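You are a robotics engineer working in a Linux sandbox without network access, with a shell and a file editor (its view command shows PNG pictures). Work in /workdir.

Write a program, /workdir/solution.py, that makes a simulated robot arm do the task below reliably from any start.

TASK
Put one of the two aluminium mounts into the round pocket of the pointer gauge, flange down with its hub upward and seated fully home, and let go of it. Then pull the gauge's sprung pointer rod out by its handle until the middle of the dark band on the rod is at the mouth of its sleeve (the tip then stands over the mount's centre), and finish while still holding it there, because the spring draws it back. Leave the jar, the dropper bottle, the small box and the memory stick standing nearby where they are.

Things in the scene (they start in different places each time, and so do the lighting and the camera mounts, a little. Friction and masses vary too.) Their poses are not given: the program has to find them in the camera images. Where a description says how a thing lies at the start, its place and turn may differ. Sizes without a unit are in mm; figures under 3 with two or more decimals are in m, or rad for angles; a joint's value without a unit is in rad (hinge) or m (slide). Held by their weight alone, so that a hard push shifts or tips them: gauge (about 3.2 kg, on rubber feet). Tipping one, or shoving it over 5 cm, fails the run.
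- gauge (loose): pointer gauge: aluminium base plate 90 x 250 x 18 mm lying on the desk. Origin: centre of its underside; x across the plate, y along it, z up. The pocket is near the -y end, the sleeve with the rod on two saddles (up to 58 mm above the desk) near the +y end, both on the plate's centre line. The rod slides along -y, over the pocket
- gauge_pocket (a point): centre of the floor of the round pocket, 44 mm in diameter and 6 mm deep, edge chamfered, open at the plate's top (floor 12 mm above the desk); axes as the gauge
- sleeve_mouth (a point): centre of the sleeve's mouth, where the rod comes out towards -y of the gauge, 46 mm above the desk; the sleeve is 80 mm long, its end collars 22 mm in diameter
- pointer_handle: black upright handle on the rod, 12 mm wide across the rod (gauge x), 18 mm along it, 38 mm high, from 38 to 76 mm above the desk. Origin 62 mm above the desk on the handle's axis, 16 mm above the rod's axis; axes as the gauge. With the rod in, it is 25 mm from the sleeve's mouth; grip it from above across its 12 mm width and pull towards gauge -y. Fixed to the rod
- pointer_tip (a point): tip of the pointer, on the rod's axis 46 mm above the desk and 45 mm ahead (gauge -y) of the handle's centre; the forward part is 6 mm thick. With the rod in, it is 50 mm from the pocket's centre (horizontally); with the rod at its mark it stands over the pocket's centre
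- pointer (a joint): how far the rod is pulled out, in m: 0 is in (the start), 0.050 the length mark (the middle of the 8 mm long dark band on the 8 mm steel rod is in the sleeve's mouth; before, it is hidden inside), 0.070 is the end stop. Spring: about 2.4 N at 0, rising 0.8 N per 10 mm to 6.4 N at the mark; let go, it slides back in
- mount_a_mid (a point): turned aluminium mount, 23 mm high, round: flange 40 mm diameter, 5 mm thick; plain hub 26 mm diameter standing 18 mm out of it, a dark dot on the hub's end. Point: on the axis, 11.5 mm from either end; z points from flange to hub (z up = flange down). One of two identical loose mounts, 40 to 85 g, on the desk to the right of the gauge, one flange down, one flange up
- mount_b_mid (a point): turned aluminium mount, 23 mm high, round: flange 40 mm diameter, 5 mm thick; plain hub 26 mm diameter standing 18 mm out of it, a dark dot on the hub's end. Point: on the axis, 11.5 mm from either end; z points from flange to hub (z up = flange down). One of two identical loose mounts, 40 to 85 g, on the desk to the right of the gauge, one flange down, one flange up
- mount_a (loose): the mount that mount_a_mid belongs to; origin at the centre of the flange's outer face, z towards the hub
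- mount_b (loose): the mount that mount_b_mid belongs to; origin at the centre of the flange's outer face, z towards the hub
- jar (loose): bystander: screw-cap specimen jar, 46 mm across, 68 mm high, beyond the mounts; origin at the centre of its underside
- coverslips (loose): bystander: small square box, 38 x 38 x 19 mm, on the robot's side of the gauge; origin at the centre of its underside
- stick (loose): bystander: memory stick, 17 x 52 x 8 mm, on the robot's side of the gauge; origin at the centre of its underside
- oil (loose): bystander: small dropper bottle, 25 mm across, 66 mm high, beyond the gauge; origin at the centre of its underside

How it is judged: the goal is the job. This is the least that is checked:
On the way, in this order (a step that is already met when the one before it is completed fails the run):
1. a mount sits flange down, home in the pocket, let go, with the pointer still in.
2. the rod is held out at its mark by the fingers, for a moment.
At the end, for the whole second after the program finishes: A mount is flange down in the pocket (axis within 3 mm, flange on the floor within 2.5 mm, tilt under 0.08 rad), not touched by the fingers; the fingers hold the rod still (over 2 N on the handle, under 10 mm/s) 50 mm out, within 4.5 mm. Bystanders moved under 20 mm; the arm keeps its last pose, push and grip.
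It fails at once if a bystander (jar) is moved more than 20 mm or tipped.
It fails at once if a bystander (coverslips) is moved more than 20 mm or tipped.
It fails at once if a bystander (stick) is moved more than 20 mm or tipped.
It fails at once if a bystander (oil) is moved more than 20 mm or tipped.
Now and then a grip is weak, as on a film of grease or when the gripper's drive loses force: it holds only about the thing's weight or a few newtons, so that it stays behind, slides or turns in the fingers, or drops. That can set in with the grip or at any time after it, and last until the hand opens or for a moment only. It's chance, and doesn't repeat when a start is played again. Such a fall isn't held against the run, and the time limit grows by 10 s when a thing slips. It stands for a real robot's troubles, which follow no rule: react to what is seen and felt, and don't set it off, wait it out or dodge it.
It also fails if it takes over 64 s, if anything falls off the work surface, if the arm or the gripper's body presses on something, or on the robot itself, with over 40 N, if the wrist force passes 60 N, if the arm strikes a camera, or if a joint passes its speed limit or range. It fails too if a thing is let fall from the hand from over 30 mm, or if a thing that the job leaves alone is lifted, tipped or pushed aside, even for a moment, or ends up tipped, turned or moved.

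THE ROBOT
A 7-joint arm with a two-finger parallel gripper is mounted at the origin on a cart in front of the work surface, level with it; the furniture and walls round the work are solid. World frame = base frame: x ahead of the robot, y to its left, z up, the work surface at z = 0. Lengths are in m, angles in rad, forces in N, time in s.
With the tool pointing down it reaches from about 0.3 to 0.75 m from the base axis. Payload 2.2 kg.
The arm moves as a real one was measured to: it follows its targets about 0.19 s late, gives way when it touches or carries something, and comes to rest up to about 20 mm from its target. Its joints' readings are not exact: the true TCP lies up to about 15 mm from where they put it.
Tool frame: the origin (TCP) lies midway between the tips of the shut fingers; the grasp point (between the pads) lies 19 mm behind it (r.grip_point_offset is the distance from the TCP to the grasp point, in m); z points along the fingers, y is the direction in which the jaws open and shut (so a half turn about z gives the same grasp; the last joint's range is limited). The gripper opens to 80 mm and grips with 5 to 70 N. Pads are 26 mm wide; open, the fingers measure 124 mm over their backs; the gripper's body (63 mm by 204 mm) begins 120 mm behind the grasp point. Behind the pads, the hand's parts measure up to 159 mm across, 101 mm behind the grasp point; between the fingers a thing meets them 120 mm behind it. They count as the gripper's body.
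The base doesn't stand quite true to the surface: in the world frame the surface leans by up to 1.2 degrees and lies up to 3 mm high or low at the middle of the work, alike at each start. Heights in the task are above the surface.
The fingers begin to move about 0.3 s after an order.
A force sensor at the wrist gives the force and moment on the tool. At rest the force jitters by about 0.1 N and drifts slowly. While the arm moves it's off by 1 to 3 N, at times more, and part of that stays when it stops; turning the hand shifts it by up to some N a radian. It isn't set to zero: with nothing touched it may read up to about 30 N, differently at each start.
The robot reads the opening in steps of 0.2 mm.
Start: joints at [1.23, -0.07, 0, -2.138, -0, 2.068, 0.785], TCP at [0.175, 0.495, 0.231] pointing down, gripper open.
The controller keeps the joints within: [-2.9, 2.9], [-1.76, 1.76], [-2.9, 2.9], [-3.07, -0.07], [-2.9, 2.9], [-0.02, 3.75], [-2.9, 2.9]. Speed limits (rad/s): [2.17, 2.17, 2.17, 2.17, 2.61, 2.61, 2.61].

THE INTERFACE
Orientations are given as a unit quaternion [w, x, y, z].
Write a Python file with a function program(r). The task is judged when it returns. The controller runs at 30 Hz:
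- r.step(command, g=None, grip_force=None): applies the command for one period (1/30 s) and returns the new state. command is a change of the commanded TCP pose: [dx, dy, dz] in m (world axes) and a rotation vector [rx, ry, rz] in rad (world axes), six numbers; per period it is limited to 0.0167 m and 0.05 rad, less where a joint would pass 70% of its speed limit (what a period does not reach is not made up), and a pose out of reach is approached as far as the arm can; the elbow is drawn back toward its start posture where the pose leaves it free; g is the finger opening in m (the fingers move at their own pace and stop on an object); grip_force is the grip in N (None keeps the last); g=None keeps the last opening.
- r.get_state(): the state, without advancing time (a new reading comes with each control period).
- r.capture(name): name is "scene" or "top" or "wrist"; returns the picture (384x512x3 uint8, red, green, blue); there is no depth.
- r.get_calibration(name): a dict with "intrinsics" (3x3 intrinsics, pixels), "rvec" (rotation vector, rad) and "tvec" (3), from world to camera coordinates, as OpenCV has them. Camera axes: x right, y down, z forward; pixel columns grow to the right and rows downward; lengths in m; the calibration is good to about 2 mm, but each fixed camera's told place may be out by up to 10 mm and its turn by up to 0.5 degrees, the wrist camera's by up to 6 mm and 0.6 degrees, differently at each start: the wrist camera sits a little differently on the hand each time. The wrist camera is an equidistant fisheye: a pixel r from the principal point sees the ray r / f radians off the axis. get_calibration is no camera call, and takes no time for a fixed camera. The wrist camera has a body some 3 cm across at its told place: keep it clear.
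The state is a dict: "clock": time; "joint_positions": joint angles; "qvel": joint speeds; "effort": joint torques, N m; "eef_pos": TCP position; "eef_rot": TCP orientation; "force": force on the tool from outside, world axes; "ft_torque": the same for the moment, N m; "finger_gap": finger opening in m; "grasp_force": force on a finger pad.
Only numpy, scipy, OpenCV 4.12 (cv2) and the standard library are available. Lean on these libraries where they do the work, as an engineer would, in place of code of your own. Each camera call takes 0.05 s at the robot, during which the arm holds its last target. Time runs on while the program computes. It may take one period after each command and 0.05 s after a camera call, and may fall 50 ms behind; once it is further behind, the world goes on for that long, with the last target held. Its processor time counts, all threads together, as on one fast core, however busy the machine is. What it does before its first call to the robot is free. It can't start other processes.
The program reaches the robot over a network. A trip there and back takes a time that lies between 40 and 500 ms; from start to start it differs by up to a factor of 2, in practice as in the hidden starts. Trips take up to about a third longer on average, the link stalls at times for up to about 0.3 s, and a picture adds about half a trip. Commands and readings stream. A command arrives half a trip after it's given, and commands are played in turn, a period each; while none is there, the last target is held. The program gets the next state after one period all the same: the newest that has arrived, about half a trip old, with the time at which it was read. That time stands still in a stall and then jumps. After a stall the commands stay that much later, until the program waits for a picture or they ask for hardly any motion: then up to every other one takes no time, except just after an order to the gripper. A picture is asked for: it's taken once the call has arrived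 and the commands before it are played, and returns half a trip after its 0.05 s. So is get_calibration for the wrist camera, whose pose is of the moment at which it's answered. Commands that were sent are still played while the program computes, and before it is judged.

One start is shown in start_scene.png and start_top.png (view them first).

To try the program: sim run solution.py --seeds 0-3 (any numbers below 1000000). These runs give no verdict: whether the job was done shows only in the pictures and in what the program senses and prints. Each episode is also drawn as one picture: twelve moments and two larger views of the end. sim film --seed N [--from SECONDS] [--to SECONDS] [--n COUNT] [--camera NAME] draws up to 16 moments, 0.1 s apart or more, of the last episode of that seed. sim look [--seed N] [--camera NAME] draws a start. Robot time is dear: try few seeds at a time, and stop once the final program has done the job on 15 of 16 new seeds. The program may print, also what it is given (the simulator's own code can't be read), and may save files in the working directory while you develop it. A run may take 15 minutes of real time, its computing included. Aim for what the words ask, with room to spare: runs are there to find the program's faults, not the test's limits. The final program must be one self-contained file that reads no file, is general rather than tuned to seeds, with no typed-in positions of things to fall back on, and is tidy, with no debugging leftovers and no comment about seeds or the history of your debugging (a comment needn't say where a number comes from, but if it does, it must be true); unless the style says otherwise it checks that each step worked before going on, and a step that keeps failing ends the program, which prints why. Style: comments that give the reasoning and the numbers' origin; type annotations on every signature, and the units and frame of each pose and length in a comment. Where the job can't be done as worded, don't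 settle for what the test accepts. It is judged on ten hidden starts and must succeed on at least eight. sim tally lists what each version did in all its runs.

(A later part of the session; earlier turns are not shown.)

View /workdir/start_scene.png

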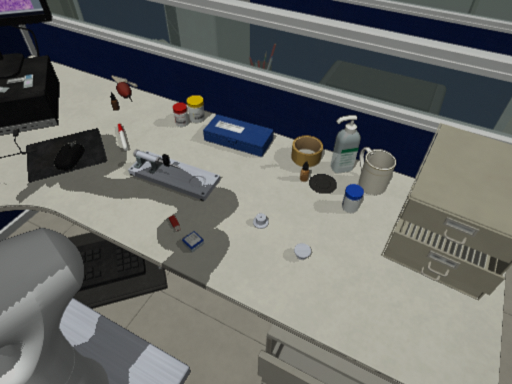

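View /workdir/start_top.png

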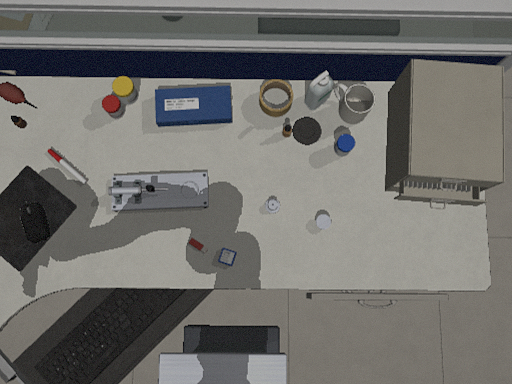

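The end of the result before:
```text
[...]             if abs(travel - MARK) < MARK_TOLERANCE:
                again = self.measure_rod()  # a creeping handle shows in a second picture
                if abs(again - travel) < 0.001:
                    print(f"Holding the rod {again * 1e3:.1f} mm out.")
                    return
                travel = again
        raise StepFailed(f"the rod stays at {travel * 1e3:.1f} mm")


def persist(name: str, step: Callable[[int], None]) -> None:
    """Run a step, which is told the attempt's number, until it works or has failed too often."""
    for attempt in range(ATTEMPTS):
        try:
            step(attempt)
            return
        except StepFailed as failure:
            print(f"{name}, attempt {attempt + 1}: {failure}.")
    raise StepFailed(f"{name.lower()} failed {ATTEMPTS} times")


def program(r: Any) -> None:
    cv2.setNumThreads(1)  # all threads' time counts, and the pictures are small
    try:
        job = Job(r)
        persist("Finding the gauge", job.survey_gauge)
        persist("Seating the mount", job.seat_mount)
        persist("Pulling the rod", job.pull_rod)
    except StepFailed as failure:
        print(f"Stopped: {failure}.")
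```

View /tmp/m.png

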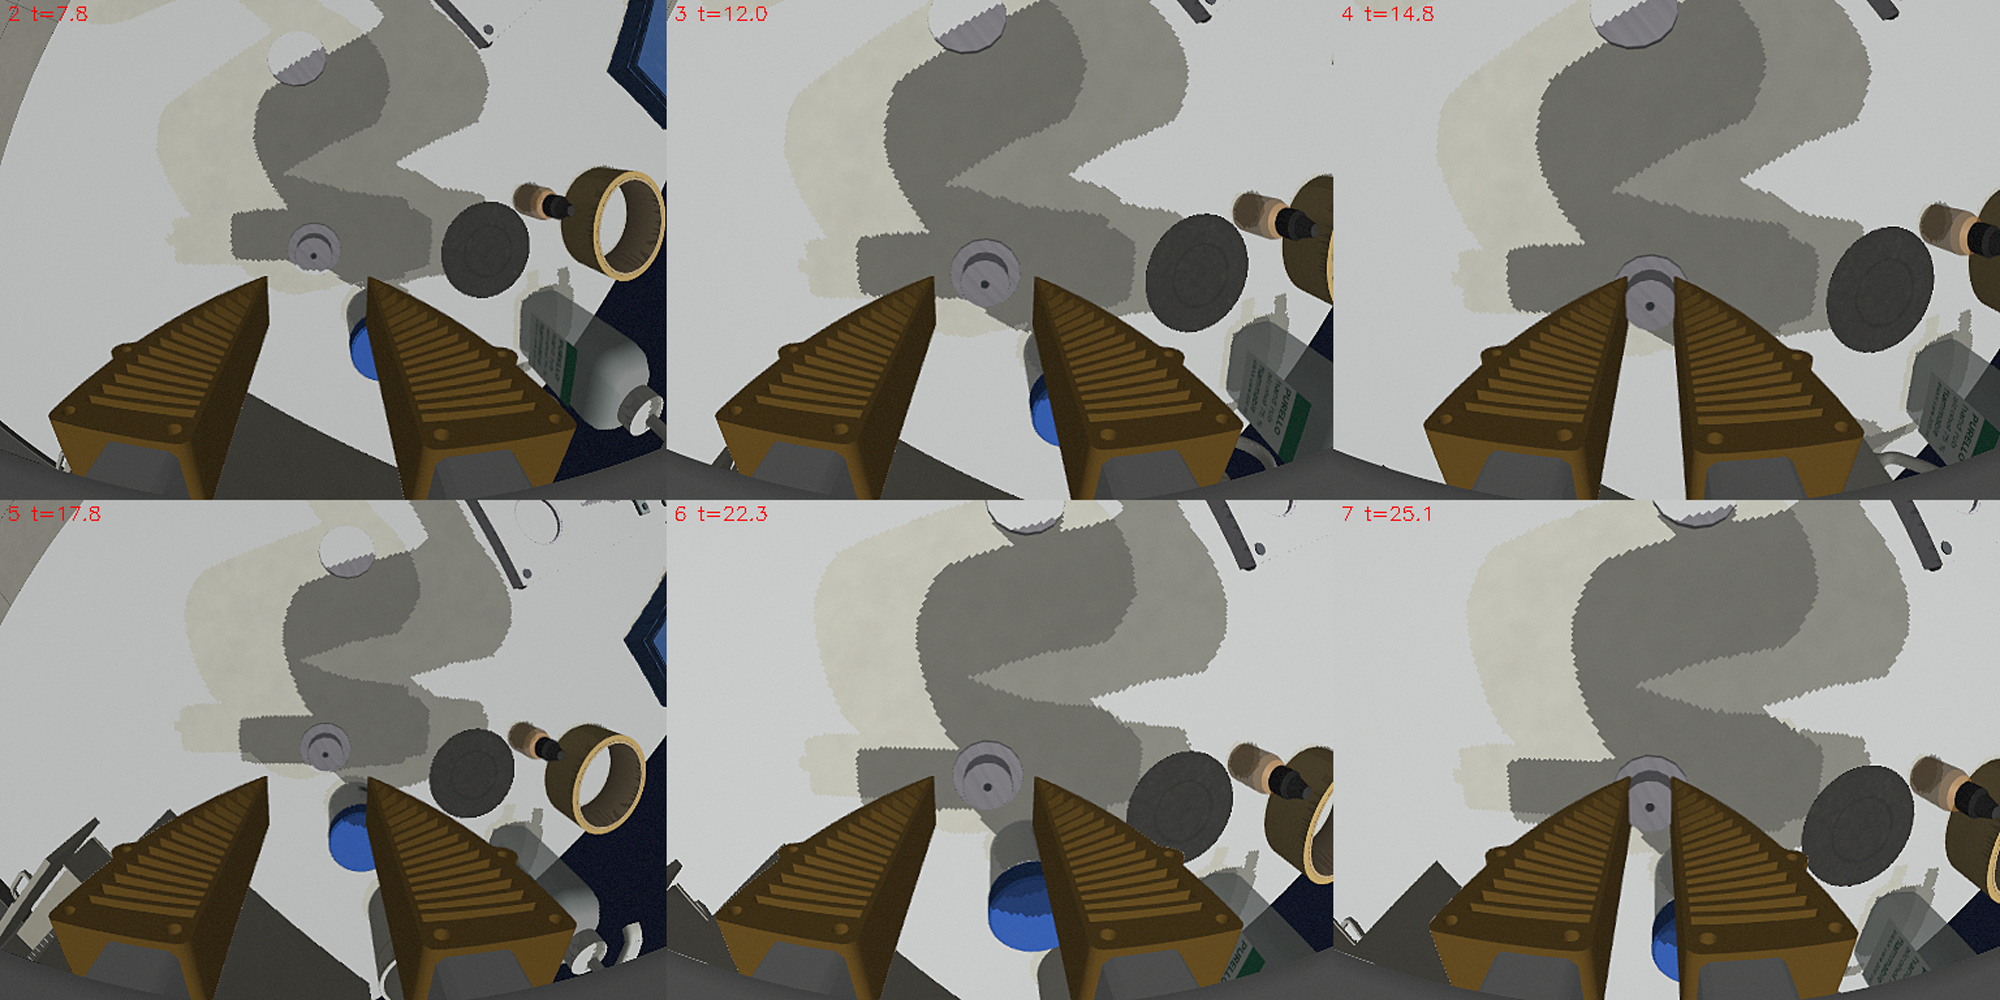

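```bash
cd /workdir && wc -l solution.py && sed -n 1,420p solution.py
```

```bash
cd /workdir && sed -n '421,$p' solution.py; sim tally
```

```text
856 solution.py
"""Seat a mount in the pointer gauge's pocket, then hold the rod out at its mark.

The top camera only says roughly where things are (its calibration and the joint
readings are each out by a centimetre or so). Every contact is prepared with the wrist
camera from close by, where those errors cancel, and heights are settled by touch.
Bare aluminium can vanish against the desk, so the landmarks are the dark details: the
gauge's screws and handle, and the dot on a mount's hub.

Units are m, rad, N and s. Frames:
  world  the base frame as the joint readings give it
  tool   origin at the TCP, z along the fingers, y along the jaws' travel
  gauge  origin under the plate's centre, x across it, y towards the sleeve, z up
"""
from __future__ import annotations

from collections import deque
from dataclasses import dataclass
from typing import Any, Callable, Sequence

import cv2
import numpy as np
from scipy.ndimage import gaussian_filter1d, maximum_filter1d
from scipy.optimize import least_squares
from scipy.spatial.transform import Rotation

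Array = np.ndarray
UP = np.array([0.0, 0.0, 1.0])
RATE = 30.0  # control periods per second

# Gauge, in m in the gauge frame. Heights and distances along the rod are from the task;
# the screws and the pocket's y were measured in wrist pictures.
PLATE_HALF = np.array([0.045, 0.125])
PLATE_TOP = 0.018
POCKET = np.array([0.0, -0.078, 0.012])  # centre of its floor
HANDLE = np.array([0.0, POCKET[1] + 0.095, 0.062])  # with the rod in
HANDLE_WIDTH, HANDLE_LENGTH = 0.012, 0.018
ROD_TOP, HANDLE_TOP = 0.050, 0.076
MARK = 0.050  # travel of the rod to its mark
CORNER_SCREWS = np.array([[x, y, 0.0185] for y in (-0.117, 0.117) for x in (-0.037, 0.037)])
SADDLE_SCREWS = np.array([[x, y, 0.025] for y in (0.0558, 0.1058) for x in (-0.023, 0.023)])
SCREWS = np.vstack([CORNER_SCREWS, SADDLE_SCREWS])
SCREW_DIAMETER = 0.0075

# Mount, in m: sizes from the task, the dot measured in wrist pictures.
MOUNT_HEIGHT, HUB_DIAMETER, FLANGE_RADIUS = 0.023, 0.026, 0.020
DOT_DIAMETER = 0.0045

JAR_RADIUS, JAR_HEIGHT = 0.023, 0.068  # m, from the task

# Midpoint of the two fingertip corners that the wrist camera sees; m, tool frame.
# x is from averaging over the camera's told mountings, z from seen against touched heights.
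FINGERTIP_CORNERS = np.array([0.0095, 0.0, -0.0008])
FINGER_COLOUR = 0.35  # finger_colour() is about 0.5 or more on the fingers, under 0.2 on the desk

# TCP heights in m.
TRAVEL_HEIGHT = 0.105  # above the desk: a held mount clears the handle (76 mm) and the jar
GRIP_HEIGHT = 0.011  # above a mount's underside: clear of flange and plate, 12 mm of hub held
HANDLE_GRIP_HEIGHT = 0.048  # above the desk: the pads cover the handle's upper 28 mm

# The arm was measured to stray by about this much (m, world) in its last 30 mm of descent.
DESCENT_DRIFT = np.array([0.0012, -0.0008, 0.0])
OPENING = 0.050  # m: 12 mm of room either side of the hub, yet narrow among the bystanders
FINGERS_HALF = np.array([0.013, OPENING / 2 + 0.022])  # m, tool x and y: the open fingers' outline
GRIP_FORCE = 30.0  # N, several times what the mount's weight or the 6.4 N spring needs
PAD_GIVE = 0.003  # m: the soft pads were seen to yield 4 mm on the hub, 1.5 mm on the handle
TOUCH_FORCE = 4.0  # N, just above the 1 to 3 N by which the sensor errs in motion
MARK_TOLERANCE = 0.0012  # m, about a quarter of what the task allows
ATTEMPTS = 4


class StepFailed(Exception):
    """A step did not have the intended result; the message says what was sensed."""


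class Slipped(StepFailed):
    """The fingers have lost what they held."""


@dataclass(frozen=True)
class Pose:
    """A frame's orientation and origin (m) in its parent frame."""

    rot: Rotation
    pos: Array

    @staticmethod
    def level(pos: Array, yaw: float) -> Pose:
        """The frame at pos (m) that is turned by yaw (rad) about its parent's z."""
        return Pose(Rotation.from_euler("z", yaw), np.array(pos, float))

    @property
    def yaw(self) -> float:
        """Heading of the x axis in the parent frame, rad."""
        x_axis = self.rot.apply([1.0, 0.0, 0.0])
        return float(np.arctan2(x_axis[1], x_axis[0]))

    def apply(self, points: Array | Sequence[float]) -> Array:
        """Points (m) from this frame into the parent frame."""
        return self.rot.apply(points) + self.pos

    def inv(self) -> Pose:
        return Pose(self.rot.inv(), -self.rot.inv().apply(self.pos))

    def __mul__(self, other: Pose) -> Pose:
        return Pose(self.rot * other.rot, self.apply(other.pos))


# ------------------------------------------------------------------------------ vision


@dataclass(frozen=True)
class View:
    """An RGB picture with its intrinsics (pixels) and its camera's pose (world)."""

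    image: Array
    intrinsics: Array
    camera: Pose
    fisheye: bool

    def project(self, points: Array) -> Array:
        """Pixels of N x 3 points (m, world), for the wrist's equidistant fisheye."""
        local = self.camera.inv().apply(points).reshape(-1, 1, 3)
        zero = np.zeros(3)
        return cv2.fisheye.projectPoints(local, zero, zero, self.intrinsics, np.zeros(4))[0][:, 0]

    def at_height(self, point: Array, height: float) -> Array:
        """Where the line of sight through point (m, world) has the given world z (m)."""
        sight = point - self.camera.pos
        return self.camera.pos + sight * (height - self.camera.pos[2]) / sight[2]


class Patch:
    """A view resampled onto a rectangle in a frame's xy plane, at true scale.

    frame is in the world and is the rectangle's centre; half is half its size and
    cell the size of a pixel, in m. Columns run along x, rows along y.
    """

    def __init__(self, view: View, frame: Pose, half: Sequence[float], cell: float) -> None:
        self.frame, self.cell = frame, cell
        self.middle = np.round(np.array(half) / cell)
        local = view.camera.inv() * frame
        axes = local.rot.as_matrix()[:, :2] * cell
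        pixel_to_ray = np.column_stack([axes, local.pos - axes @ self.middle])
        lens = cv2.fisheye if view.fisheye else cv2
        size = tuple(int(n) for n in 2 * self.middle + 1)
        u, v = lens.initUndistortRectifyMap(
            view.intrinsics, np.zeros(4), np.linalg.inv(pixel_to_ray), np.eye(3), size, cv2.CV_32FC1)
        self.rgb = cv2.remap(view.image, u, v, cv2.INTER_LINEAR, borderMode=cv2.BORDER_REPLICATE)
        rows, cols = view.image.shape[:2]
        self.seen = (u >= 0) & (u <= cols - 1) & (v >= 0) & (v <= rows - 1)
        self.seen &= ~(finger_colour(self.rgb) > FINGER_COLOUR)
        # In the logarithm, a surface's contrast is the same in light and in shadow.
        self.log = np.log(cv2.cvtColor(self.rgb.astype(np.float32), cv2.COLOR_RGB2GRAY) + 5.0)

    def to_world(self, row: float, col: float) -> Array:
        """The point (m, world) that a pixel shows."""
        return self.frame.apply([*((np.array([col, row]) - self.middle) * self.cell), 0.0])

    def disc(self, diameter: float) -> Array:
        """A round structuring element of the given diameter (m)."""
        return cv2.getStructuringElement(cv2.MORPH_ELLIPSE, (int(diameter / self.cell) | 1,) * 2)

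    def ring(self, inner: float, outer: float) -> Array:
        """A mask of the pixels between two radii (m)."""
        n = int(outer / self.cell)
        radius = np.hypot(*np.mgrid[-n:n + 1, -n:n + 1]) * self.cell
        return (radius >= inner) & (radius <= outer)

    def dark_details(self, size: float) -> Array:
        """Contrast of dark things narrower than size (m); wide shadows give nothing."""
        return cv2.morphologyEx(self.log, cv2.MORPH_BLACKHAT, self.disc(size))

    def spots(self, diameter: float, field: float) -> tuple[Array, Array]:
        """Per pixel, the likeness (-1 to 1) to a dark spot in a plain field, and its depth.

        diameter and field are in m; depth is the logarithm of the brightness ratio.
        """
        dark = self.dark_details(1.5 * diameter + 0.003)
        n = int(field / self.cell / 2)
        radius = np.hypot(*np.mgrid[-n:n + 1, -n:n + 1]) * self.cell
        spot = np.clip((diameter / 2 - radius) / 0.0015 + 0.5, 0, 1).astype(np.float32)
        padded = cv2.copyMakeBorder(dark, n, n, n, n, cv2.BORDER_REFLECT)
        likeness = cv2.matchTemplate(padded, spot, cv2.TM_CCOEFF_NORMED)
        depth = cv2.matchTemplate(padded, spot, cv2.TM_CCOEFF) / (spot.var() * spot.size)
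        whole = cv2.erode(self.seen.astype(np.uint8), self.disc(diameter + 0.003), borderValue=0)
        return likeness * whole, depth


def finger_colour(rgb: Array) -> Array:
    """How orange each pixel is, whatever its brightness: (red - blue) / red."""
    red, blue = rgb[..., 0].astype(np.float32), rgb[..., 2].astype(np.float32)
    return (red - blue) / (red + 8.0)


def fingertip_midpoint(image: Array, intrinsics: Array, gap: float) -> Array:
    """Midpoint of the fingertip corners (m, camera frame), the jaws being gap (m) apart."""
    zoom = 4  # for corners to a quarter of a pixel
    colour = cv2.resize(finger_colour(image), None, fx=zoom, fy=zoom, interpolation=cv2.INTER_LINEAR)
    _, labels, stats, centres = cv2.connectedComponentsWithStats((colour > FINGER_COLOUR).astype(np.uint8))
    fingers = sorted(1 + np.argsort(stats[1:, cv2.CC_STAT_AREA])[-2:], key=lambda k: centres[k, 0])
    if len(fingers) < 2:
        raise StepFailed("the wrist camera does not show both fingers")
    corners = []
    for label, inward in zip(fingers, (1, -1)):
        rows, cols = np.nonzero(labels == label)
        reach = inward * cols - rows  # the corner points up and inwards
        tip = reach >= reach.max() - 2
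        corners.append([cols[tip].mean(), rows[tip].mean()])
    pixels = (np.array(corners) + 0.5) / zoom - 0.5
    rays = np.c_[cv2.fisheye.undistortPoints(pixels[:, None], intrinsics, np.zeros(4))[:, 0], np.ones(2)]
    # The jaws travel parallel to the picture's rows, so both corners are equally deep.
    return rays.mean(axis=0) * gap / np.linalg.norm(rays[1] - rays[0])


def search_gauge(view: View, around: Pose, half: Sequence[float], turns: Array) -> Pose:
    """The gauge's rough pose (world) within half (m) and turns (rad) of the pose around.

    The score is a geometric mean over the gauge's parts, so all of them must be there.
    """
    cell, margin = 0.002, np.linalg.norm(PLATE_HALF)
    patch = Patch(view, around * Pose.level(PLATE_TOP * UP, 0.0), np.array(half) + margin, cell)
    likeness, depth = patch.spots(SCREW_DIAMETER, 0.014)
    dark = cv2.blur(patch.dark_details(0.026) * patch.seen, (5, 5))
    # Each map is widened by what parallax and the step between turns can displace its part.
    screw = cv2.dilate(likeness * np.clip(depth / 0.3, 0, 1), patch.disc(0.008))
    saddle = cv2.dilate(dark / 0.3, patch.disc(0.006))
    handle = cv2.dilate(dark / 0.8, patch.disc(0.020))
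    bare = 1 - dark / 0.6
    bare_plate = [[x, y] for x in (-0.028, 0.028) for y in (-0.04, 0.0, 0.025)] + [POCKET[:2]]
    parts = [(np.log(np.clip(evidence, 0.1, 1)), np.array(points)[:, :2]) for evidence, points in
             [(screw, CORNER_SCREWS), (saddle, SADDLE_SCREWS), (handle, [HANDLE] * 3), (bare, bare_plate)]]
    n = int(margin / cell)
    rows, cols = dark.shape
    best_score, best = 0.0, around
    for turn in turns:
        spin = Rotation.from_euler("z", turn).as_matrix()[:2, :2]
        votes = [evidence[n + dy:rows - n + dy, n + dx:cols - n + dx]
                 for evidence, points in parts for dx, dy in np.round(points @ spin.T / cell).astype(int)]
        _, score, _, (col, row) = cv2.minMaxLoc(cv2.blur(np.exp(sum(votes) / len(votes)), (3, 3)))
        if score > best_score:
            best_score, best = score, Pose.level(patch.to_world(row + n, col + n) - PLATE_TOP * UP, around.yaw + turn)
    if best_score < 0.7:  # the gauge scores over 0.9
        raise StepFailed(f"no gauge in the picture (best match {best_score:.2f})")
    return best


def find_spot(view: View, frame: Pose, reach: float, diameter: float) -> Array | None:
    """The dark spot of the given diameter (m) within reach (m) of the frame's origin.

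    It is looked for in the frame's xy plane; frame and result (m) are in the world.
    """
    cell, margin = 0.00025, diameter
    patch = Patch(view, frame, [reach + margin] * 2, cell)
    likeness, depth = patch.spots(diameter, diameter + 0.004)
    n = int(margin / cell)
    _, score, _, (col, row) = cv2.minMaxLoc((likeness * (depth > 0.1))[n:-n, n:-n])
    return patch.to_world(row + n, col + n) if score > 0.58 else None  # 0.65 with a shadow's edge across


def fit_gauge(view: View, prior: Pose, shift: Sequence[float], turn: float, screws_needed: int) -> Pose:
    """The gauge's pose (world) from its screws in a wrist view.

    The prior is trusted to about shift (m, per gauge axis) and turn (rad); it settles whatever the
    visible screws leave open.
    """
    found = [(screw, find_spot(view, prior * Pose.level(screw, 0.0), 0.007, SCREW_DIAMETER)) for screw in SCREWS]
    found = [(screw, spot) for screw, spot in found if spot is not None]
    if len(found) < screws_needed:
        raise StepFailed(f"only {len(found)} of the gauge's screws are in sight")
    model, spots = map(np.array, zip(*found))
    pixels = view.project(spots)
    pixel_noise = 0.3  # how well a screw's centre is found

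    def pose(change: Array) -> Pose:
        return prior * Pose(Rotation.from_rotvec(change[3:] * turn), change[:3] * shift)

    def residuals(change: Array) -> Array:
        return np.r_[(view.project(pose(change).apply(model)) - pixels).ravel() / pixel_noise, change]

    fit = least_squares(residuals, np.zeros(6), loss="soft_l1")
    misses = np.linalg.norm(fit.fun[:-6].reshape(-1, 2), axis=1) * pixel_noise
    if np.sum(misses < 1.5) < screws_needed:
        raise StepFailed("the spots seen do not fit the gauge's screws")
    return pose(fit.x)


def find_hub(view: View, centre: Array, half: Sequence[float], gauge: Pose, doubt: float) -> Array | None:
    """The dot (m, world) of an upright mount; one that lies flange up shows none.

    It is looked for at the height of centre (m, world), within half (m) of it. A dot
    scores 0.75 to 0.95, little else over 0.6; doubt is taken off per m from centre.
    """
    patch = Patch(view, Pose.level(centre, 0.0), half, 0.001)
    # The top camera blurs the dot; in wrist pictures the hand's shadow may pass close by it.
    field, full_depth = (0.010, 0.4) if view.fisheye else (0.0156, 0.25)
    likeness, depth = patch.spots(DOT_DIAMETER, field)
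    score = likeness * np.clip(depth / full_depth, 0, 1)
    # Unlike the corner of a shadow, a dot is darker than its surroundings on every side.
    around = patch.ring(DOT_DIAMETER, 1.6 * DOT_DIAMETER).astype(np.uint8)
    smooth = cv2.blur(patch.log, (3, 3))
    enclosure = cv2.erode(smooth, around) - smooth
    score *= 0.7 + 0.3 * np.clip(2 * enclosure / full_depth, 0, 1)
    # It lies on bare metal of about the desk's colour, clear of other details.
    tint = cv2.blur(patch.rgb, (15, 15)) / np.median(patch.rgb[::4, ::4], axis=(0, 1))
    score *= tint.max(axis=2) < 1.4 * tint.min(axis=2)
    clearing = patch.ring(1.4 * FLANGE_RADIUS, 2 * FLANGE_RADIUS)
    score -= 2 * cv2.filter2D(patch.dark_details(0.010) * patch.seen, -1, clearing / clearing.sum())
    if not view.fisheye:  # with the hand's shadow far away, the hub's end is also evenly bright
        face = patch.ring(1.2 * DOT_DIAMETER, 0.33 * HUB_DIAMETER).astype(np.uint8)
        score -= 0.35 * cv2.morphologyEx(patch.log, cv2.MORPH_GRADIENT, face)
    for screw in gauge.apply(SCREWS):  # these look the same
        pixel = patch.frame.inv().apply(view.at_height(screw, centre[2]))[:2] / patch.cell + patch.middle
        cv2.circle(score, (int(pixel[0]), int(pixel[1])), int(2 * SCREW_DIAMETER / patch.cell), 0.0, -1)
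    rows, cols = np.indices(score.shape)
    score -= doubt * patch.cell * np.hypot(cols - patch.middle[0], rows - patch.middle[1])
    _, best, _, (col, row) = cv2.minMaxLoc(score)
    return patch.to_world(row, col) if best > 0.58 else None


def find_jar(view: View, near: Array) -> Array | None:
    """The centre (m, world) of the jar's blue cap, if it is within 0.12 m of near (m, world)."""
    patch = Patch(view, Pose.level(np.r_[near[:2], JAR_HEIGHT], 0.0), [0.12 + JAR_RADIUS] * 2, 0.002)
    blue = (patch.rgb[..., 2] > 1.5 * patch.rgb[..., 0]).astype(np.float32)
    cap = patch.ring(0.0, JAR_RADIUS)
    _, share, _, (col, row) = cv2.minMaxLoc(cv2.filter2D(blue, -1, cap / cap.sum()))
    return patch.to_world(row, col) if share > 0.7 else None


def rod_travel(view: View, gauge: Pose) -> float:
    """How far the rod is out (m), from the black handle, which unlike the band always shows.

    Shadows lengthen the dark stretch along the rod and highlights shorten it, so both of
    its ends must be found, the right distance apart. The camera must be on the sleeve's
    side of the handle: the ends are then the foot of its back and the top of its front.
    """
    cell = 0.00025
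    patch = Patch(view, gauge * Pose.level([0.0, -0.025, ROD_TOP], 0.0), [0.002, 0.065], cell)
    profile = np.median(patch.log, axis=1)  # along the rod, towards the sleeve
    rise = gaussian_filter1d(profile, 0.0005 / cell, order=1)
    fall = maximum_filter1d(-rise, int(0.003 / cell))  # the handle's top is rounded off
    travels = np.arange(-0.008, 0.072, cell)
    camera = patch.frame.inv().apply(view.camera.pos)
    back = HANDLE[1] + HANDLE_LENGTH / 2 - travels + 0.025  # m along the patch
    front = camera[1] + (back - HANDLE_LENGTH - camera[1]) * camera[2] / (camera[2] - (HANDLE_TOP - ROD_TOP))
    back, front = np.clip(np.round(np.array([back, front]) / cell + patch.middle[1]).astype(int), 0, len(profile) - 1)
    brightness = np.array([profile[a:b].mean() for a, b in zip(front, back)])
    score = np.sqrt(np.maximum(rise[back], 0) * np.maximum(fall[front], 0)) * (brightness < brightness.min() + 0.2)
    if score.max() < 0.06:  # the handle scores 0.13 or more
        raise StepFailed("the handle is not in sight")
    return float(travels[np.argmax(score)])


# --------------------------------------------------------------------------------- arm


class Arm:
    """Moves the downward-pointing hand, and takes the pictures.

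    Joint friction leaves the arm several mm short of its target, so a PI loop on the
    measured pose adds a correction to the reference. The readings were seen to trail the
    commands by about 0.28 s; they are compared with the reference of that long ago.
    """

    GAIN_P, GAIN_I, GAIN_I_TURN = 0.6, 2.5, 0.8  # 1, 1/s, 1/s; more would hunt at this lag
    YIELD = 0.002  # m/s per N, across a guided motion; as slow as the PI loop at some 600 N/m
    MAX_CORRECTION = np.repeat([0.03, 0.05], 3)  # m, rad: covers friction and the spring
    COLLISION_FORCE = 25.0  # N, well below the 40 N allowed

    def __init__(self, robot: Any) -> None:
        self.robot = robot
        self.state = robot.get_state()
        self.readings = deque([self.state] * 5, 5)  # the last distinct states
        self.fresh = True  # False while the link stalls
        self.force_zero = np.array(self.state["force"])
        self.sent = self.pose  # the controller's target, world
        self.target, self.yaw = self.pose.pos, self.pose.yaw  # the reference: m, rad, world
        self.recent_targets = deque([np.r_[self.target, self.yaw]] * 12, 12)
        self.lean = Rotation.identity()  # turns the world's z into the desk's normal
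        self.correction = np.zeros(6)  # m and rad, world axes
        self.free = np.eye(6)  # projects onto the directions in which the hand can move
        self.opening = float(self.state["finger_gap"])  # m, as last ordered
        self.held_width: float | None = None  # m; set while a thing is in the jaws
        self.intrinsics, self.camera = self.calibrate_camera()

    @property
    def pose(self) -> Pose:
        """The tool's pose (world)."""
        return Pose(Rotation.from_quat(self.state["eef_rot"], scalar_first=True), np.array(self.state["eef_pos"]))

    @property
    def force(self) -> Array:
        """Force on the tool since the last zeroing, over 0.1 s; N, world axes."""
        return np.mean([state["force"] for state in self.readings][-3:], axis=0) - self.force_zero

    @property
    def speed(self) -> float:
        """The TCP's speed, m/s."""
        old, new = self.readings[0], self.readings[-1]
        return float(np.linalg.norm(new["eef_pos"] - old["eef_pos"]) / max(new["clock"] - old["clock"], 1 / RATE))

    def told_camera(self, name: str) -> tuple[Array, Pose]:
        """A camera's intrinsics (pixels) and pose (world) as the robot gives them."""
        told = self.robot.get_calibration(name)
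        return told["intrinsics"], Pose(Rotation.from_rotvec(told["rvec"]), np.array(told["tvec"])).inv()

    def calibrate_camera(self) -> tuple[Array, Pose]:
        """The wrist camera's intrinsics (pixels) and pose (tool frame).

        Its place is told only to 6 mm; the fingertips that it sees put that right.
        """
        intrinsics, camera = self.told_camera("wrist")
        told = self.pose.inv() * camera
        tips = fingertip_midpoint(self.robot.capture("wrist"), intrinsics, self.state["finger_gap"])
        shift = FINGERTIP_CORNERS - told.apply(tips)
        if np.linalg.norm(shift) > 0.015:
            print("The fingertips are not clear in the picture; using the camera's told place.")
            return intrinsics, told
        return intrinsics, Pose(told.rot, told.pos + shift)
```

```text
    def look_from_top(self) -> View:
        return View(self.robot.capture("top"), *self.told_camera("top"), fisheye=False)

    def look(self) -> View:
        """A wrist picture, taken at rest so that the joint readings belong to it."""
        for _ in range(3):
            self.rest()
            before = self.pose.pos
            image = self.robot.capture("wrist")
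            self.state = self.robot.get_state()
            if np.linalg.norm(self.pose.pos - before) < 0.001:
                break
        return View(image, self.intrinsics, self.pose * self.camera, fisheye=True)

    def send(self, command: Array, opening: float | None = None) -> None:
        """One control period: a change of target (m, rad, world axes) and a finger gap (m).

        Raises if the hand has lost what it held.
        """
        self.state = self.robot.step(command, g=opening, grip_force=GRIP_FORCE)
        self.fresh = self.state["clock"] > self.readings[-1]["clock"]
        if self.fresh:
            self.readings.append(self.state)
        self.recent_targets.append(np.r_[self.target, self.yaw])
        if self.held_width is not None and self.state["finger_gap"] < self.held_width / 2:
            self.held_width = None
            raise Slipped("it slipped out of the fingers")

    def tick(self, opening: float | None = None) -> None:
        """Follow the reference for one period; opening is a new finger gap in m."""
        def pointing_down(yaw: float) -> Rotation:
            return self.lean * Rotation.from_euler("xz", [np.pi, yaw])

        history = np.array(self.recent_targets)
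        due = history[:8].mean(axis=0)
        pose = self.pose
        error = self.free @ np.r_[due[:3] - pose.pos, (pointing_down(due[3]) * pose.rot.inv()).as_rotvec()]
        # In fast motion the error is mostly lag, which must not be learnt: it is faded out
        # altogether above 0.1 m/s or 0.2 rad/s, and along a moving axis above 0.02 m/s.
        rate = np.abs(history[-1] - history[0]) * RATE / (len(history) - 1)
        error /= 1 + (np.linalg.norm(rate[:3]) / 0.1) ** 4 + (rate[3] / 0.2) ** 2
        error[:3] /= 1 + (rate[:3] / 0.02) ** 2
        if self.fresh:
            learnt = error * np.repeat([self.GAIN_I, self.GAIN_I_TURN], 3) / RATE
            learnt[:3] += (np.eye(3) - self.free[:3, :3]) @ self.force * self.YIELD / RATE
            self.correction = np.clip(self.correction + learnt, -self.MAX_CORRECTION, self.MAX_CORRECTION)
        wanted = self.target + self.correction[:3] + np.clip(self.GAIN_P * error[:3], -0.003, 0.003)
        shift = wanted - self.sent.pos
        turn = (Rotation.from_rotvec(self.correction[3:]) * pointing_down(self.yaw) * self.sent.rot.inv()).as_rotvec()
        # Stay inside the controller's 16.7 mm and 0.05 rad a period, so that self.sent is true.
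        shift /= max(1.0, np.linalg.norm(shift) / 0.014)
        turn /= max(1.0, np.linalg.norm(turn) / 0.04)
        self.sent = Pose(Rotation.from_rotvec(turn) * self.sent.rot, self.sent.pos + shift)
        self.send(np.r_[shift, turn], opening)

    def guarded_tick(self) -> None:
        """A tick that gives way, and raises, if the hand has run into something."""
        self.tick()
        force = np.linalg.norm(self.force)
        if force > self.COLLISION_FORCE:
            self.relax()
            raise StepFailed(f"the hand met {force:.0f} N")

    def zero_force(self) -> None:
        """Take the present reading as no force; the hand must be touching nothing."""
        self.force_zero = self.force_zero + self.force

    def set_reference(self, position: Array) -> None:
        """Restart the reference at position (m, world), as if it had long been there."""
        self.target = position
        self.recent_targets.extend([np.r_[position, self.yaw]] * len(self.recent_targets))

    def relax(self) -> None:
        """Take all push off the hand where it is, and count it as free again."""
        self.set_reference(self.pose.pos)
        self.correction[:3] = 0.0
        self.free = np.eye(6)
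        self.tick()

    def rest(self) -> None:
        """Leave the target alone until the arm is still."""
        for period in range(int(1.5 * RATE)):
            self.send(np.zeros(6))
            if period >= 5 and self.fresh and self.speed < 0.004:
                return

    def move(self, goal: Array, yaw: float | None = None, speed: float = 0.2) -> None:
        """Take the reference straight to goal (m, world) and yaw (rad) at a mean speed (m/s)."""
        start, start_yaw = self.target, self.yaw
        yaw = start_yaw if yaw is None else yaw
        duration = max(np.linalg.norm(goal - start) / speed, abs(yaw - start_yaw) / 0.6, 0.4)
        for phase in np.linspace(0, 1, int(duration * RATE) + 1)[1:]:
            share = phase * phase * (3 - 2 * phase)
            self.target, self.yaw = start + share * (goal - start), start_yaw + share * (yaw - start_yaw)
            self.guarded_tick()

    def settle(self, tolerance: float, timeout: float = 1.5) -> None:
        """Servo until the TCP is within tolerance (m) of the reference, for at most timeout (s)."""
        for _ in range(int(timeout * RATE)):
            if np.linalg.norm(self.free[:3, :3] @ (self.target - self.pose.pos)) < tolerance and self.speed < 0.01:
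                return
            self.guarded_tick()

    def rise(self, height: float) -> None:
        """Straight up to the world z height (m); slowly, as a quick start swings the hand aside."""
        if height > self.target[2] + 0.005:
            self.move(np.r_[self.target[:2], height], speed=0.08)

    def touch_down(self, lowest: float) -> None:
        """Sink until the hand bears on something, but not below the world z lowest (m)."""
        speed = 0.02  # m/s; the lag then adds about 5 mm of overrun, some 4 N
        self.zero_force()
        while self.pose.pos[2] > lowest and self.target[2] > lowest - 0.02:
            self.target = self.target - UP * speed / RATE
            self.guarded_tick()
            if self.force[2] > TOUCH_FORCE:
                self.rest()
                if self.force[2] > 0.75 * TOUCH_FORCE:  # still there at rest, so not the sensor's error
                    self.set_reference(np.r_[self.target[:2], self.pose.pos[2]])
                    self.correction[2] = 0.0  # the next tick takes the push off
                    return
        raise StepFailed("nothing to touch at the expected height")

    def lift_off(self, air: float) -> None:
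        """Rise from a contact until the readings show air (m) under the hand."""
        clear = self.pose.pos[2] + air
        self.move(self.target + (air + 0.009) * UP, speed=0.04)  # friction swallows up to 9 mm
        for _ in range(int(1.5 * RATE)):
            if self.pose.pos[2] > clear:
                return
            self.guarded_tick()
        raise StepFailed("the hand does not lift")

    def set_opening(self, opening: float) -> None:
        """Order a finger gap (m) without waiting for it."""
        self.opening, self.held_width = opening, None
        self.tick(opening)

    def wait_for_fingers(self) -> float:
        """Wait until the fingers have arrived, or closed on something; returns their gap (m)."""
        for _ in range(int(2.5 * RATE)):
            self.send(np.zeros(6))
            gaps = [state["finger_gap"] for state in self.readings]
            gripping = self.opening < gaps[-1] and self.state["grasp_force"] > 0 and np.ptp(gaps) < 0.0005
            if gripping or abs(gaps[-1] - self.opening) < 0.002:
                return gaps[-1]
        raise StepFailed("the fingers do not follow their order")

    def grip(self, width: float) -> None:
        """Close on a thing of the given width (m)."""
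        self.set_opening(0.0)
        gap = self.wait_for_fingers()
        if abs(gap + PAD_GIVE - width) > 0.005:
            raise StepFailed(f"the fingers closed to {gap * 1e3:.0f} mm on a thing of {width * 1e3:.0f} mm")
        self.held_width = width

    def release(self) -> None:
        self.set_opening(OPENING)
        self.wait_for_fingers()


# -------------------------------------------------------------------------------- task


class Job:
    """The task's steps, with what is known of the scene."""

    def __init__(self, robot: Any) -> None:
        self.arm = Arm(robot)
        top = self.arm.look_from_top()
        # Search all that the arm reaches ahead of it (0.3 to 0.75 m). The gauge's pocket
        # end points roughly to the right, and the mounts lie on that side.
        middle, depth, side = 0.525, 0.225, 0.45
        turns = np.radians(np.arange(-60, 61, 2))
        self.gauge = search_gauge(top, Pose.level([middle, 0.0, 0.0], 0.0), [depth, 0.35], turns)  # world
        left = self.gauge.pos[1]
        centre = np.array([middle, (left - side) / 2, MOUNT_HEIGHT])
        dot = find_hub(top, centre, [depth, (left + side) / 2], self.gauge, doubt=0.0)
        if dot is None:
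            raise StepFailed("the top camera shows no mount with its hub upward")
        self.dot = dot  # where the mount's dot was last known to be; m, world
        self.jar = find_jar(top, dot)  # the one tall thing that can stand by a mount; m, world
        self.held = np.zeros(3)  # the dot while the mount is in the hand; m, tool frame

    @property
    def hand_yaw(self) -> float:
        """The yaw (rad) that puts the jaws across the gauge and the camera towards its sleeve."""
        return self.gauge.yaw + np.pi / 2

    def above_desk(self, point: Array, height: float) -> Array:
        """The point (m, world) at height (m) above the desk, over the given one."""
        return np.r_[point[:2], self.gauge.pos[2] + height]

    def retreat(self) -> None:
        """Straight up to where the hand clears everything near the work."""
        self.arm.rise(self.gauge.pos[2] + TRAVEL_HEIGHT)

    def look_at_gauge(self) -> View:
        """Take a picture and refit the gauge.

        Between poses the readings were seen to shift it by up to 2.5 mm sideways, but
        only by about 0.4 mm in height and 0.1 degree; so even one screw is of use.
        """
        view = self.arm.look()
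        try:
            self.gauge = fit_gauge(view, self.gauge, [0.002, 0.002, 0.0004], np.radians(0.1), screws_needed=1)
        except StepFailed as failure:
            print(f"Keeping the gauge's last pose: {failure}.")
        return view

    def survey_gauge(self, attempt: int) -> None:
        """Find the gauge exactly, from where all eight screws are in sight."""
        rough = self.gauge
        # Another attempt looks from a little higher, which moves the hand's shadow.
        self.arm.move(rough.apply([0.0, -0.035, 0.16 + 0.02 * attempt]), self.hand_yaw, speed=0.22)
        view = self.arm.look()
        gauge = search_gauge(view, rough, [0.05, 0.05], np.radians(np.arange(-6, 7)))
        for _ in range(2):  # the second pass looks for the screws at the right height
            gauge = fit_gauge(view, gauge, [0.01] * 3, np.radians(1.5), screws_needed=5)
        self.gauge = gauge
        top_error = gauge.pos - rough.pos  # about the same for all that the top camera saw
        self.dot = self.dot + top_error
        self.jar = None if self.jar is None else self.jar + top_error
        self.arm.lean = Rotation.align_vectors([gauge.rot.apply(UP)], [UP])[0]

    def picking_yaw(self) -> float:
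        """The hand's yaw (rad) for taking the mount where it is."""
        if np.all(np.abs(self.gauge.inv().apply(self.dot)[:2]) < PLATE_HALF + FLANGE_RADIUS):
            return self.hand_yaw

        def room(yaw: float) -> float:
            """The gap (m) between the open fingers and the jar; 12 mm is as good as more."""
            if self.jar is None:
                return 0.012
            beyond = np.abs(Pose.level(self.dot, yaw).inv().apply(self.jar)[:2]) - FINGERS_HALF
            return min(float(np.linalg.norm(np.maximum(beyond, 0))) - JAR_RADIUS, 0.012)

        # The hand's long side lies along x, which keeps it clear of the furniture on the
        # right, and is turned no further from there than the jar requires.
        return float(max(np.radians([90, 105, 75, 120, 60, 135]), key=room))

    def spot_mount(self, attempt: int) -> View:
        """Find the mount's dot from above; returns the picture that showed it."""
        for _ in range(2):
            # Another attempt looks from a little higher, which moves the hand's shadow.
            self.arm.move(self.above_desk(self.dot, TRAVEL_HEIGHT + 0.015 * attempt), self.picking_yaw())
            view = self.arm.look()
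            centre = self.above_desk(self.dot, MOUNT_HEIGHT)
            dot = find_hub(view, centre, [0.18, 0.18], self.gauge, doubt=1.0)  # a dropped one may lie far off
            if dot is None:
                break
            on_plate = view.at_height(dot, centre[2] + PLATE_TOP)
            self.dot = on_plate if np.all(np.abs(self.gauge.inv().apply(on_plate)[:2]) < PLATE_HALF) else dot
            if np.linalg.norm(dot - centre) < 0.04:  # else look again from right above it
                return view
        raise StepFailed("the wrist camera shows no mount with its hub upward")

    def find_dot(self, view: View, near: Array) -> Array:
        """The mount's dot (m, world), within 10 mm of near (m, world) and at its height."""
        dot = find_spot(view, Pose.level(near, 0.0), 0.010, DOT_DIAMETER)
        if dot is None:
            raise StepFailed("the mount's dot is not where it should be")
        return dot

    def feel_mount(self, view: View) -> None:
        """Fix the dot seen in view: one picture gives no height, so the shut fingers feel for it.

        Leaves the open hand just above the hub.
        """
        arm = self.arm
        arm.set_opening(0.0)
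        arm.move(self.dot + 0.02 * UP, speed=0.08)  # the desk's lean makes the height unsure by 10 mm
        arm.wait_for_fingers()
        arm.touch_down(self.dot[2] - 0.018)
        self.dot = view.at_height(self.dot, arm.pose.pos[2])
        arm.lift_off(0.003)  # or the opening fingers would drag the mount along
        arm.release()
        by_pocket = np.linalg.norm(self.seat_error()) < FLANGE_RADIUS
        self.dot = self.find_dot(self.look_at_gauge() if by_pocket else arm.look(), self.dot)

    def pick_mount(self) -> None:
        """Grip the hub, and note where the dot is in the hand."""
        arm = self.arm
        arm.move(self.dot + (GRIP_HEIGHT - MOUNT_HEIGHT) * UP, speed=0.03)
        arm.settle(0.002)
        arm.grip(HUB_DIAMETER)
        view = arm.look()
        self.held = arm.pose.inv().apply(self.dot) * [1, 0, 1]  # the jaws centre it along y
        self.held = arm.pose.inv().apply(self.find_dot(view, arm.pose.apply(self.held)))

    def follow_held_mount(self) -> None:
        """Refit the gauge, and see whether the mount has slid in the fingers."""
        view = self.look_at_gauge()
        tool = self.arm.pose
        dot = find_spot(view, Pose.level(tool.apply(self.held), 0.0), 0.008, DOT_DIAMETER)
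        if dot is not None:
            # Weight and touch-down act along the fingers, so a shift in the picture is taken
            # as a slide that way. Under 1 mm it may be a shadow's edge on the dot.
            seen, camera = tool.inv().apply(dot), self.arm.camera.pos
            if abs(seen[0] - self.held[0]) > 0.001:
                slid = camera + (seen - camera) * (self.held[0] - camera[0]) / (seen[0] - camera[0])
                print(f"The mount has slid {(slid[2] - self.held[2]) * 1e3:.0f} mm in the fingers.")
                self.held = slid
        self.dot = tool.apply(self.held)

    def seat_error(self) -> Array:
        """How far the dot is from that of a seated mount; m, gauge axes."""
        return self.gauge.inv().apply(self.dot) - POCKET - MOUNT_HEIGHT * UP

    def is_seated(self, height_tolerance: float = 0.003) -> bool:
        """Whether the dot is that of a seated mount, to height_tolerance (m).

        Home, a mount has 2 mm of play; held level on the rim it is 6 mm higher.
        Both are measured to about 1 mm.
        """
        error = self.seat_error()
        return bool(np.linalg.norm(error[:2]) < 0.004 and -0.005 < error[2] < height_tolerance)

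    def place_mount(self) -> None:
        """Carry the mount over, set it down in the pocket and let go."""
        arm = self.arm

        def tcp_for(clearance: float) -> Array:
            """The TCP (m, world) that centres the flange clearance (m) over the pocket's floor."""
            return self.gauge.apply(POCKET + MOUNT_HEIGHT * UP) + clearance * UP - arm.pose.rot.apply(self.held)

        self.retreat()
        arm.move(self.above_desk(self.gauge.apply(POCKET), TRAVEL_HEIGHT), self.hand_yaw)
        arm.move(tcp_for(0.03) - DESCENT_DRIFT, speed=0.07)
        arm.settle(0.003, 0.6)
        self.follow_held_mount()
        for last_try in (False, True):
            # A long, steady descent keeps the joints sliding, and so the hand on its line.
            arm.move(tcp_for(0.022) - DESCENT_DRIFT, speed=0.03)
            arm.touch_down(tcp_for(-0.015)[2])
            self.follow_held_mount()
            if self.is_seated() or last_try:
                break
            print(f"The mount came down {np.round(self.seat_error() * 1e3, 1)} mm from home; aiming again.")
            arm.lift_off(0.008)
        arm.release()
        self.dot = self.find_dot(arm.look(), self.dot)  # left on the rim, it would have tipped

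    def seat_mount(self, attempt: int) -> None:
        """Get the upright mount, wherever it now is, into the pocket; end above the handle."""
        arm = self.arm
        try:
            if arm.held_width is None:
                arm.release()
                self.retreat()
                self.feel_mount(self.spot_mount(attempt))
                # A dropped one may have fallen in; leaning on the rim it is only 3 mm higher.
                if not self.is_seated(height_tolerance=0.0015):
                    self.pick_mount()
            if arm.held_width is not None:
                self.place_mount()
        except Slipped:
            self.dot = self.above_desk(arm.pose.pos, MOUNT_HEIGHT)
            raise
        if not self.is_seated():
            raise StepFailed(f"the mount is {np.round(self.seat_error() * 1e3, 1)} mm from home")
        left_at = self.dot
        self.retreat()
        self.hover_over_handle()
        self.dot = self.find_dot(self.look_at_gauge(), left_at)
        if np.linalg.norm(self.dot - left_at) > 0.005:  # more than the pocket's play allows
            raise StepFailed("the mount has moved since it was let go")
        print(f"Mount seated, measured {np.round(self.seat_error() * 1e3, 1)} mm from the pocket's centre.")

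    def hover_over_handle(self) -> None:
        self.arm.move(self.gauge.apply([0.0, HANDLE[1], TRAVEL_HEIGHT]), self.hand_yaw, speed=0.12)
        self.arm.settle(0.003, 0.6)

    def measure_rod(self) -> float:
        """How far the rod is out now, m."""
        view = self.look_at_gauge()
        return rod_travel(view, self.gauge)

    def pull_rod(self, attempt: int) -> None:
        """Grip the handle, pull the rod to its mark and keep it there."""
        arm = self.arm
        outward = self.gauge.rot.apply([0.0, -1.0, 0.0])
        if attempt > 0:
            if arm.held_width is not None:  # ease the rod back in, to spare it the snap
                arm.move(arm.target - outward * max(self.measure_rod() - 0.005, 0.0), speed=0.05)
                arm.rest()
            arm.relax()
            arm.release()
            self.retreat()
            self.hover_over_handle()
            self.look_at_gauge()
        arm.move(self.gauge.apply([0.0, HANDLE[1], HANDLE_GRIP_HEIGHT]), self.hand_yaw, speed=0.04)
        arm.settle(0.0015)
        arm.zero_force()
        arm.grip(HANDLE_WIDTH)
        # The rod now guides the hand, which yields across it so as not to load the gauge.
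        arm.free = np.outer(np.r_[outward, 0, 0, 0], np.r_[outward, 0, 0, 0])
        travel = self.measure_rod()
        hand_at_zero = outward @ arm.pose.pos - travel
        for _ in range(5):
            lead = outward @ (arm.target - arm.pose.pos)
            arm.move(arm.target + outward * (MARK - travel - lead), speed=0.04)
            arm.settle(0.0007, 2.0)
            travel = self.measure_rod()
            slip = outward @ arm.pose.pos - hand_at_zero - travel
            if slip > HANDLE_LENGTH / 2:  # the pads are about to lose it
                raise StepFailed(f"the handle has slid {slip * 1e3:.0f} mm in the fingers")
            if abs(travel - MARK) < MARK_TOLERANCE:
                again = self.measure_rod()  # a creeping handle shows in a second picture
                if abs(again - travel) < 0.001:
                    print(f"Holding the rod {again * 1e3:.1f} mm out.")
                    return
                travel = again
        raise StepFailed(f"the rod stays at {travel * 1e3:.1f} mm")


def persist(name: str, step: Callable[[int], None]) -> None:
    """Run a step, which is told the attempt's number, until it works or has failed too often."""
    for attempt in range(ATTEMPTS):
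        try:
            step(attempt)
            return
        except StepFailed as failure:
            print(f"{name}, attempt {attempt + 1}: {failure}.")
    raise StepFailed(f"{name.lower()} failed {ATTEMPTS} times")


def program(r: Any) -> None:
    cv2.setNumThreads(1)  # all threads' time counts, and the pictures are small
    try:
        job = Job(r)
        persist("Finding the gauge", job.survey_gauge)
        persist("Seating the mount", job.seat_mount)
        persist("Pulling the rod", job.pull_rod)
    except StepFailed as failure:
        print(f"Stopped: {failure}.")
version 1, dev/explore1.py: 1 runs, on seeds 0; peak wrist force 1 N, highest fall 0 mm, largest shift of a thing to be left alone 0 mm
version 2, dev/trial.py: 1 runs, on seeds 0; peak wrist force 2 N, highest fall 0 mm, largest shift of a thing to be left alone 0 mm
version 3, dev/trial.py: 1 runs, on seeds 0; peak wrist force 6 N, highest fall 0 mm, largest shift of a thing to be left alone 0 mm
version 4, dev/trial.py: 1 runs, on seeds 0; peak wrist force 11 N, highest fall 0 mm, largest shift of a thing to be left alone 0 mm
version 5, dev/trial.py: 3 runs, on seeds 1-3; peak wrist force 11 N, highest fall 0 mm, largest shift of a thing to be left alone 0 mm
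version 6, dev/trial.py: 4 runs, on seeds 5,11,23,25; peak wrist force 12 N, highest fall 0 mm, largest shift of a thing to be left alone 0 mm
version 7, dev/trial.py: 6 runs, on seeds 100-105; peak wrist force 16 N, highest fall 0 mm, largest shift of a thing to be left alone 0 mm
version 8, dev/trial.py: 1 runs, on seeds 104; peak wrist force 10 N, highest fall 57 mm, largest shift of a thing to be left alone 0 mm
version 9, dev/trial.py: 1 runs, on seeds 105; peak wrist force 9 N, highest fall 12 mm, largest shift of a thing to be left alone 0 mm
version 10, dev/trial.py: 3 runs, on seeds 15,32,47; peak wrist force 11 N, highest fall 0 mm, largest shift of a thing to be left alone 1 mm
The program as it stands hasn't run.
```

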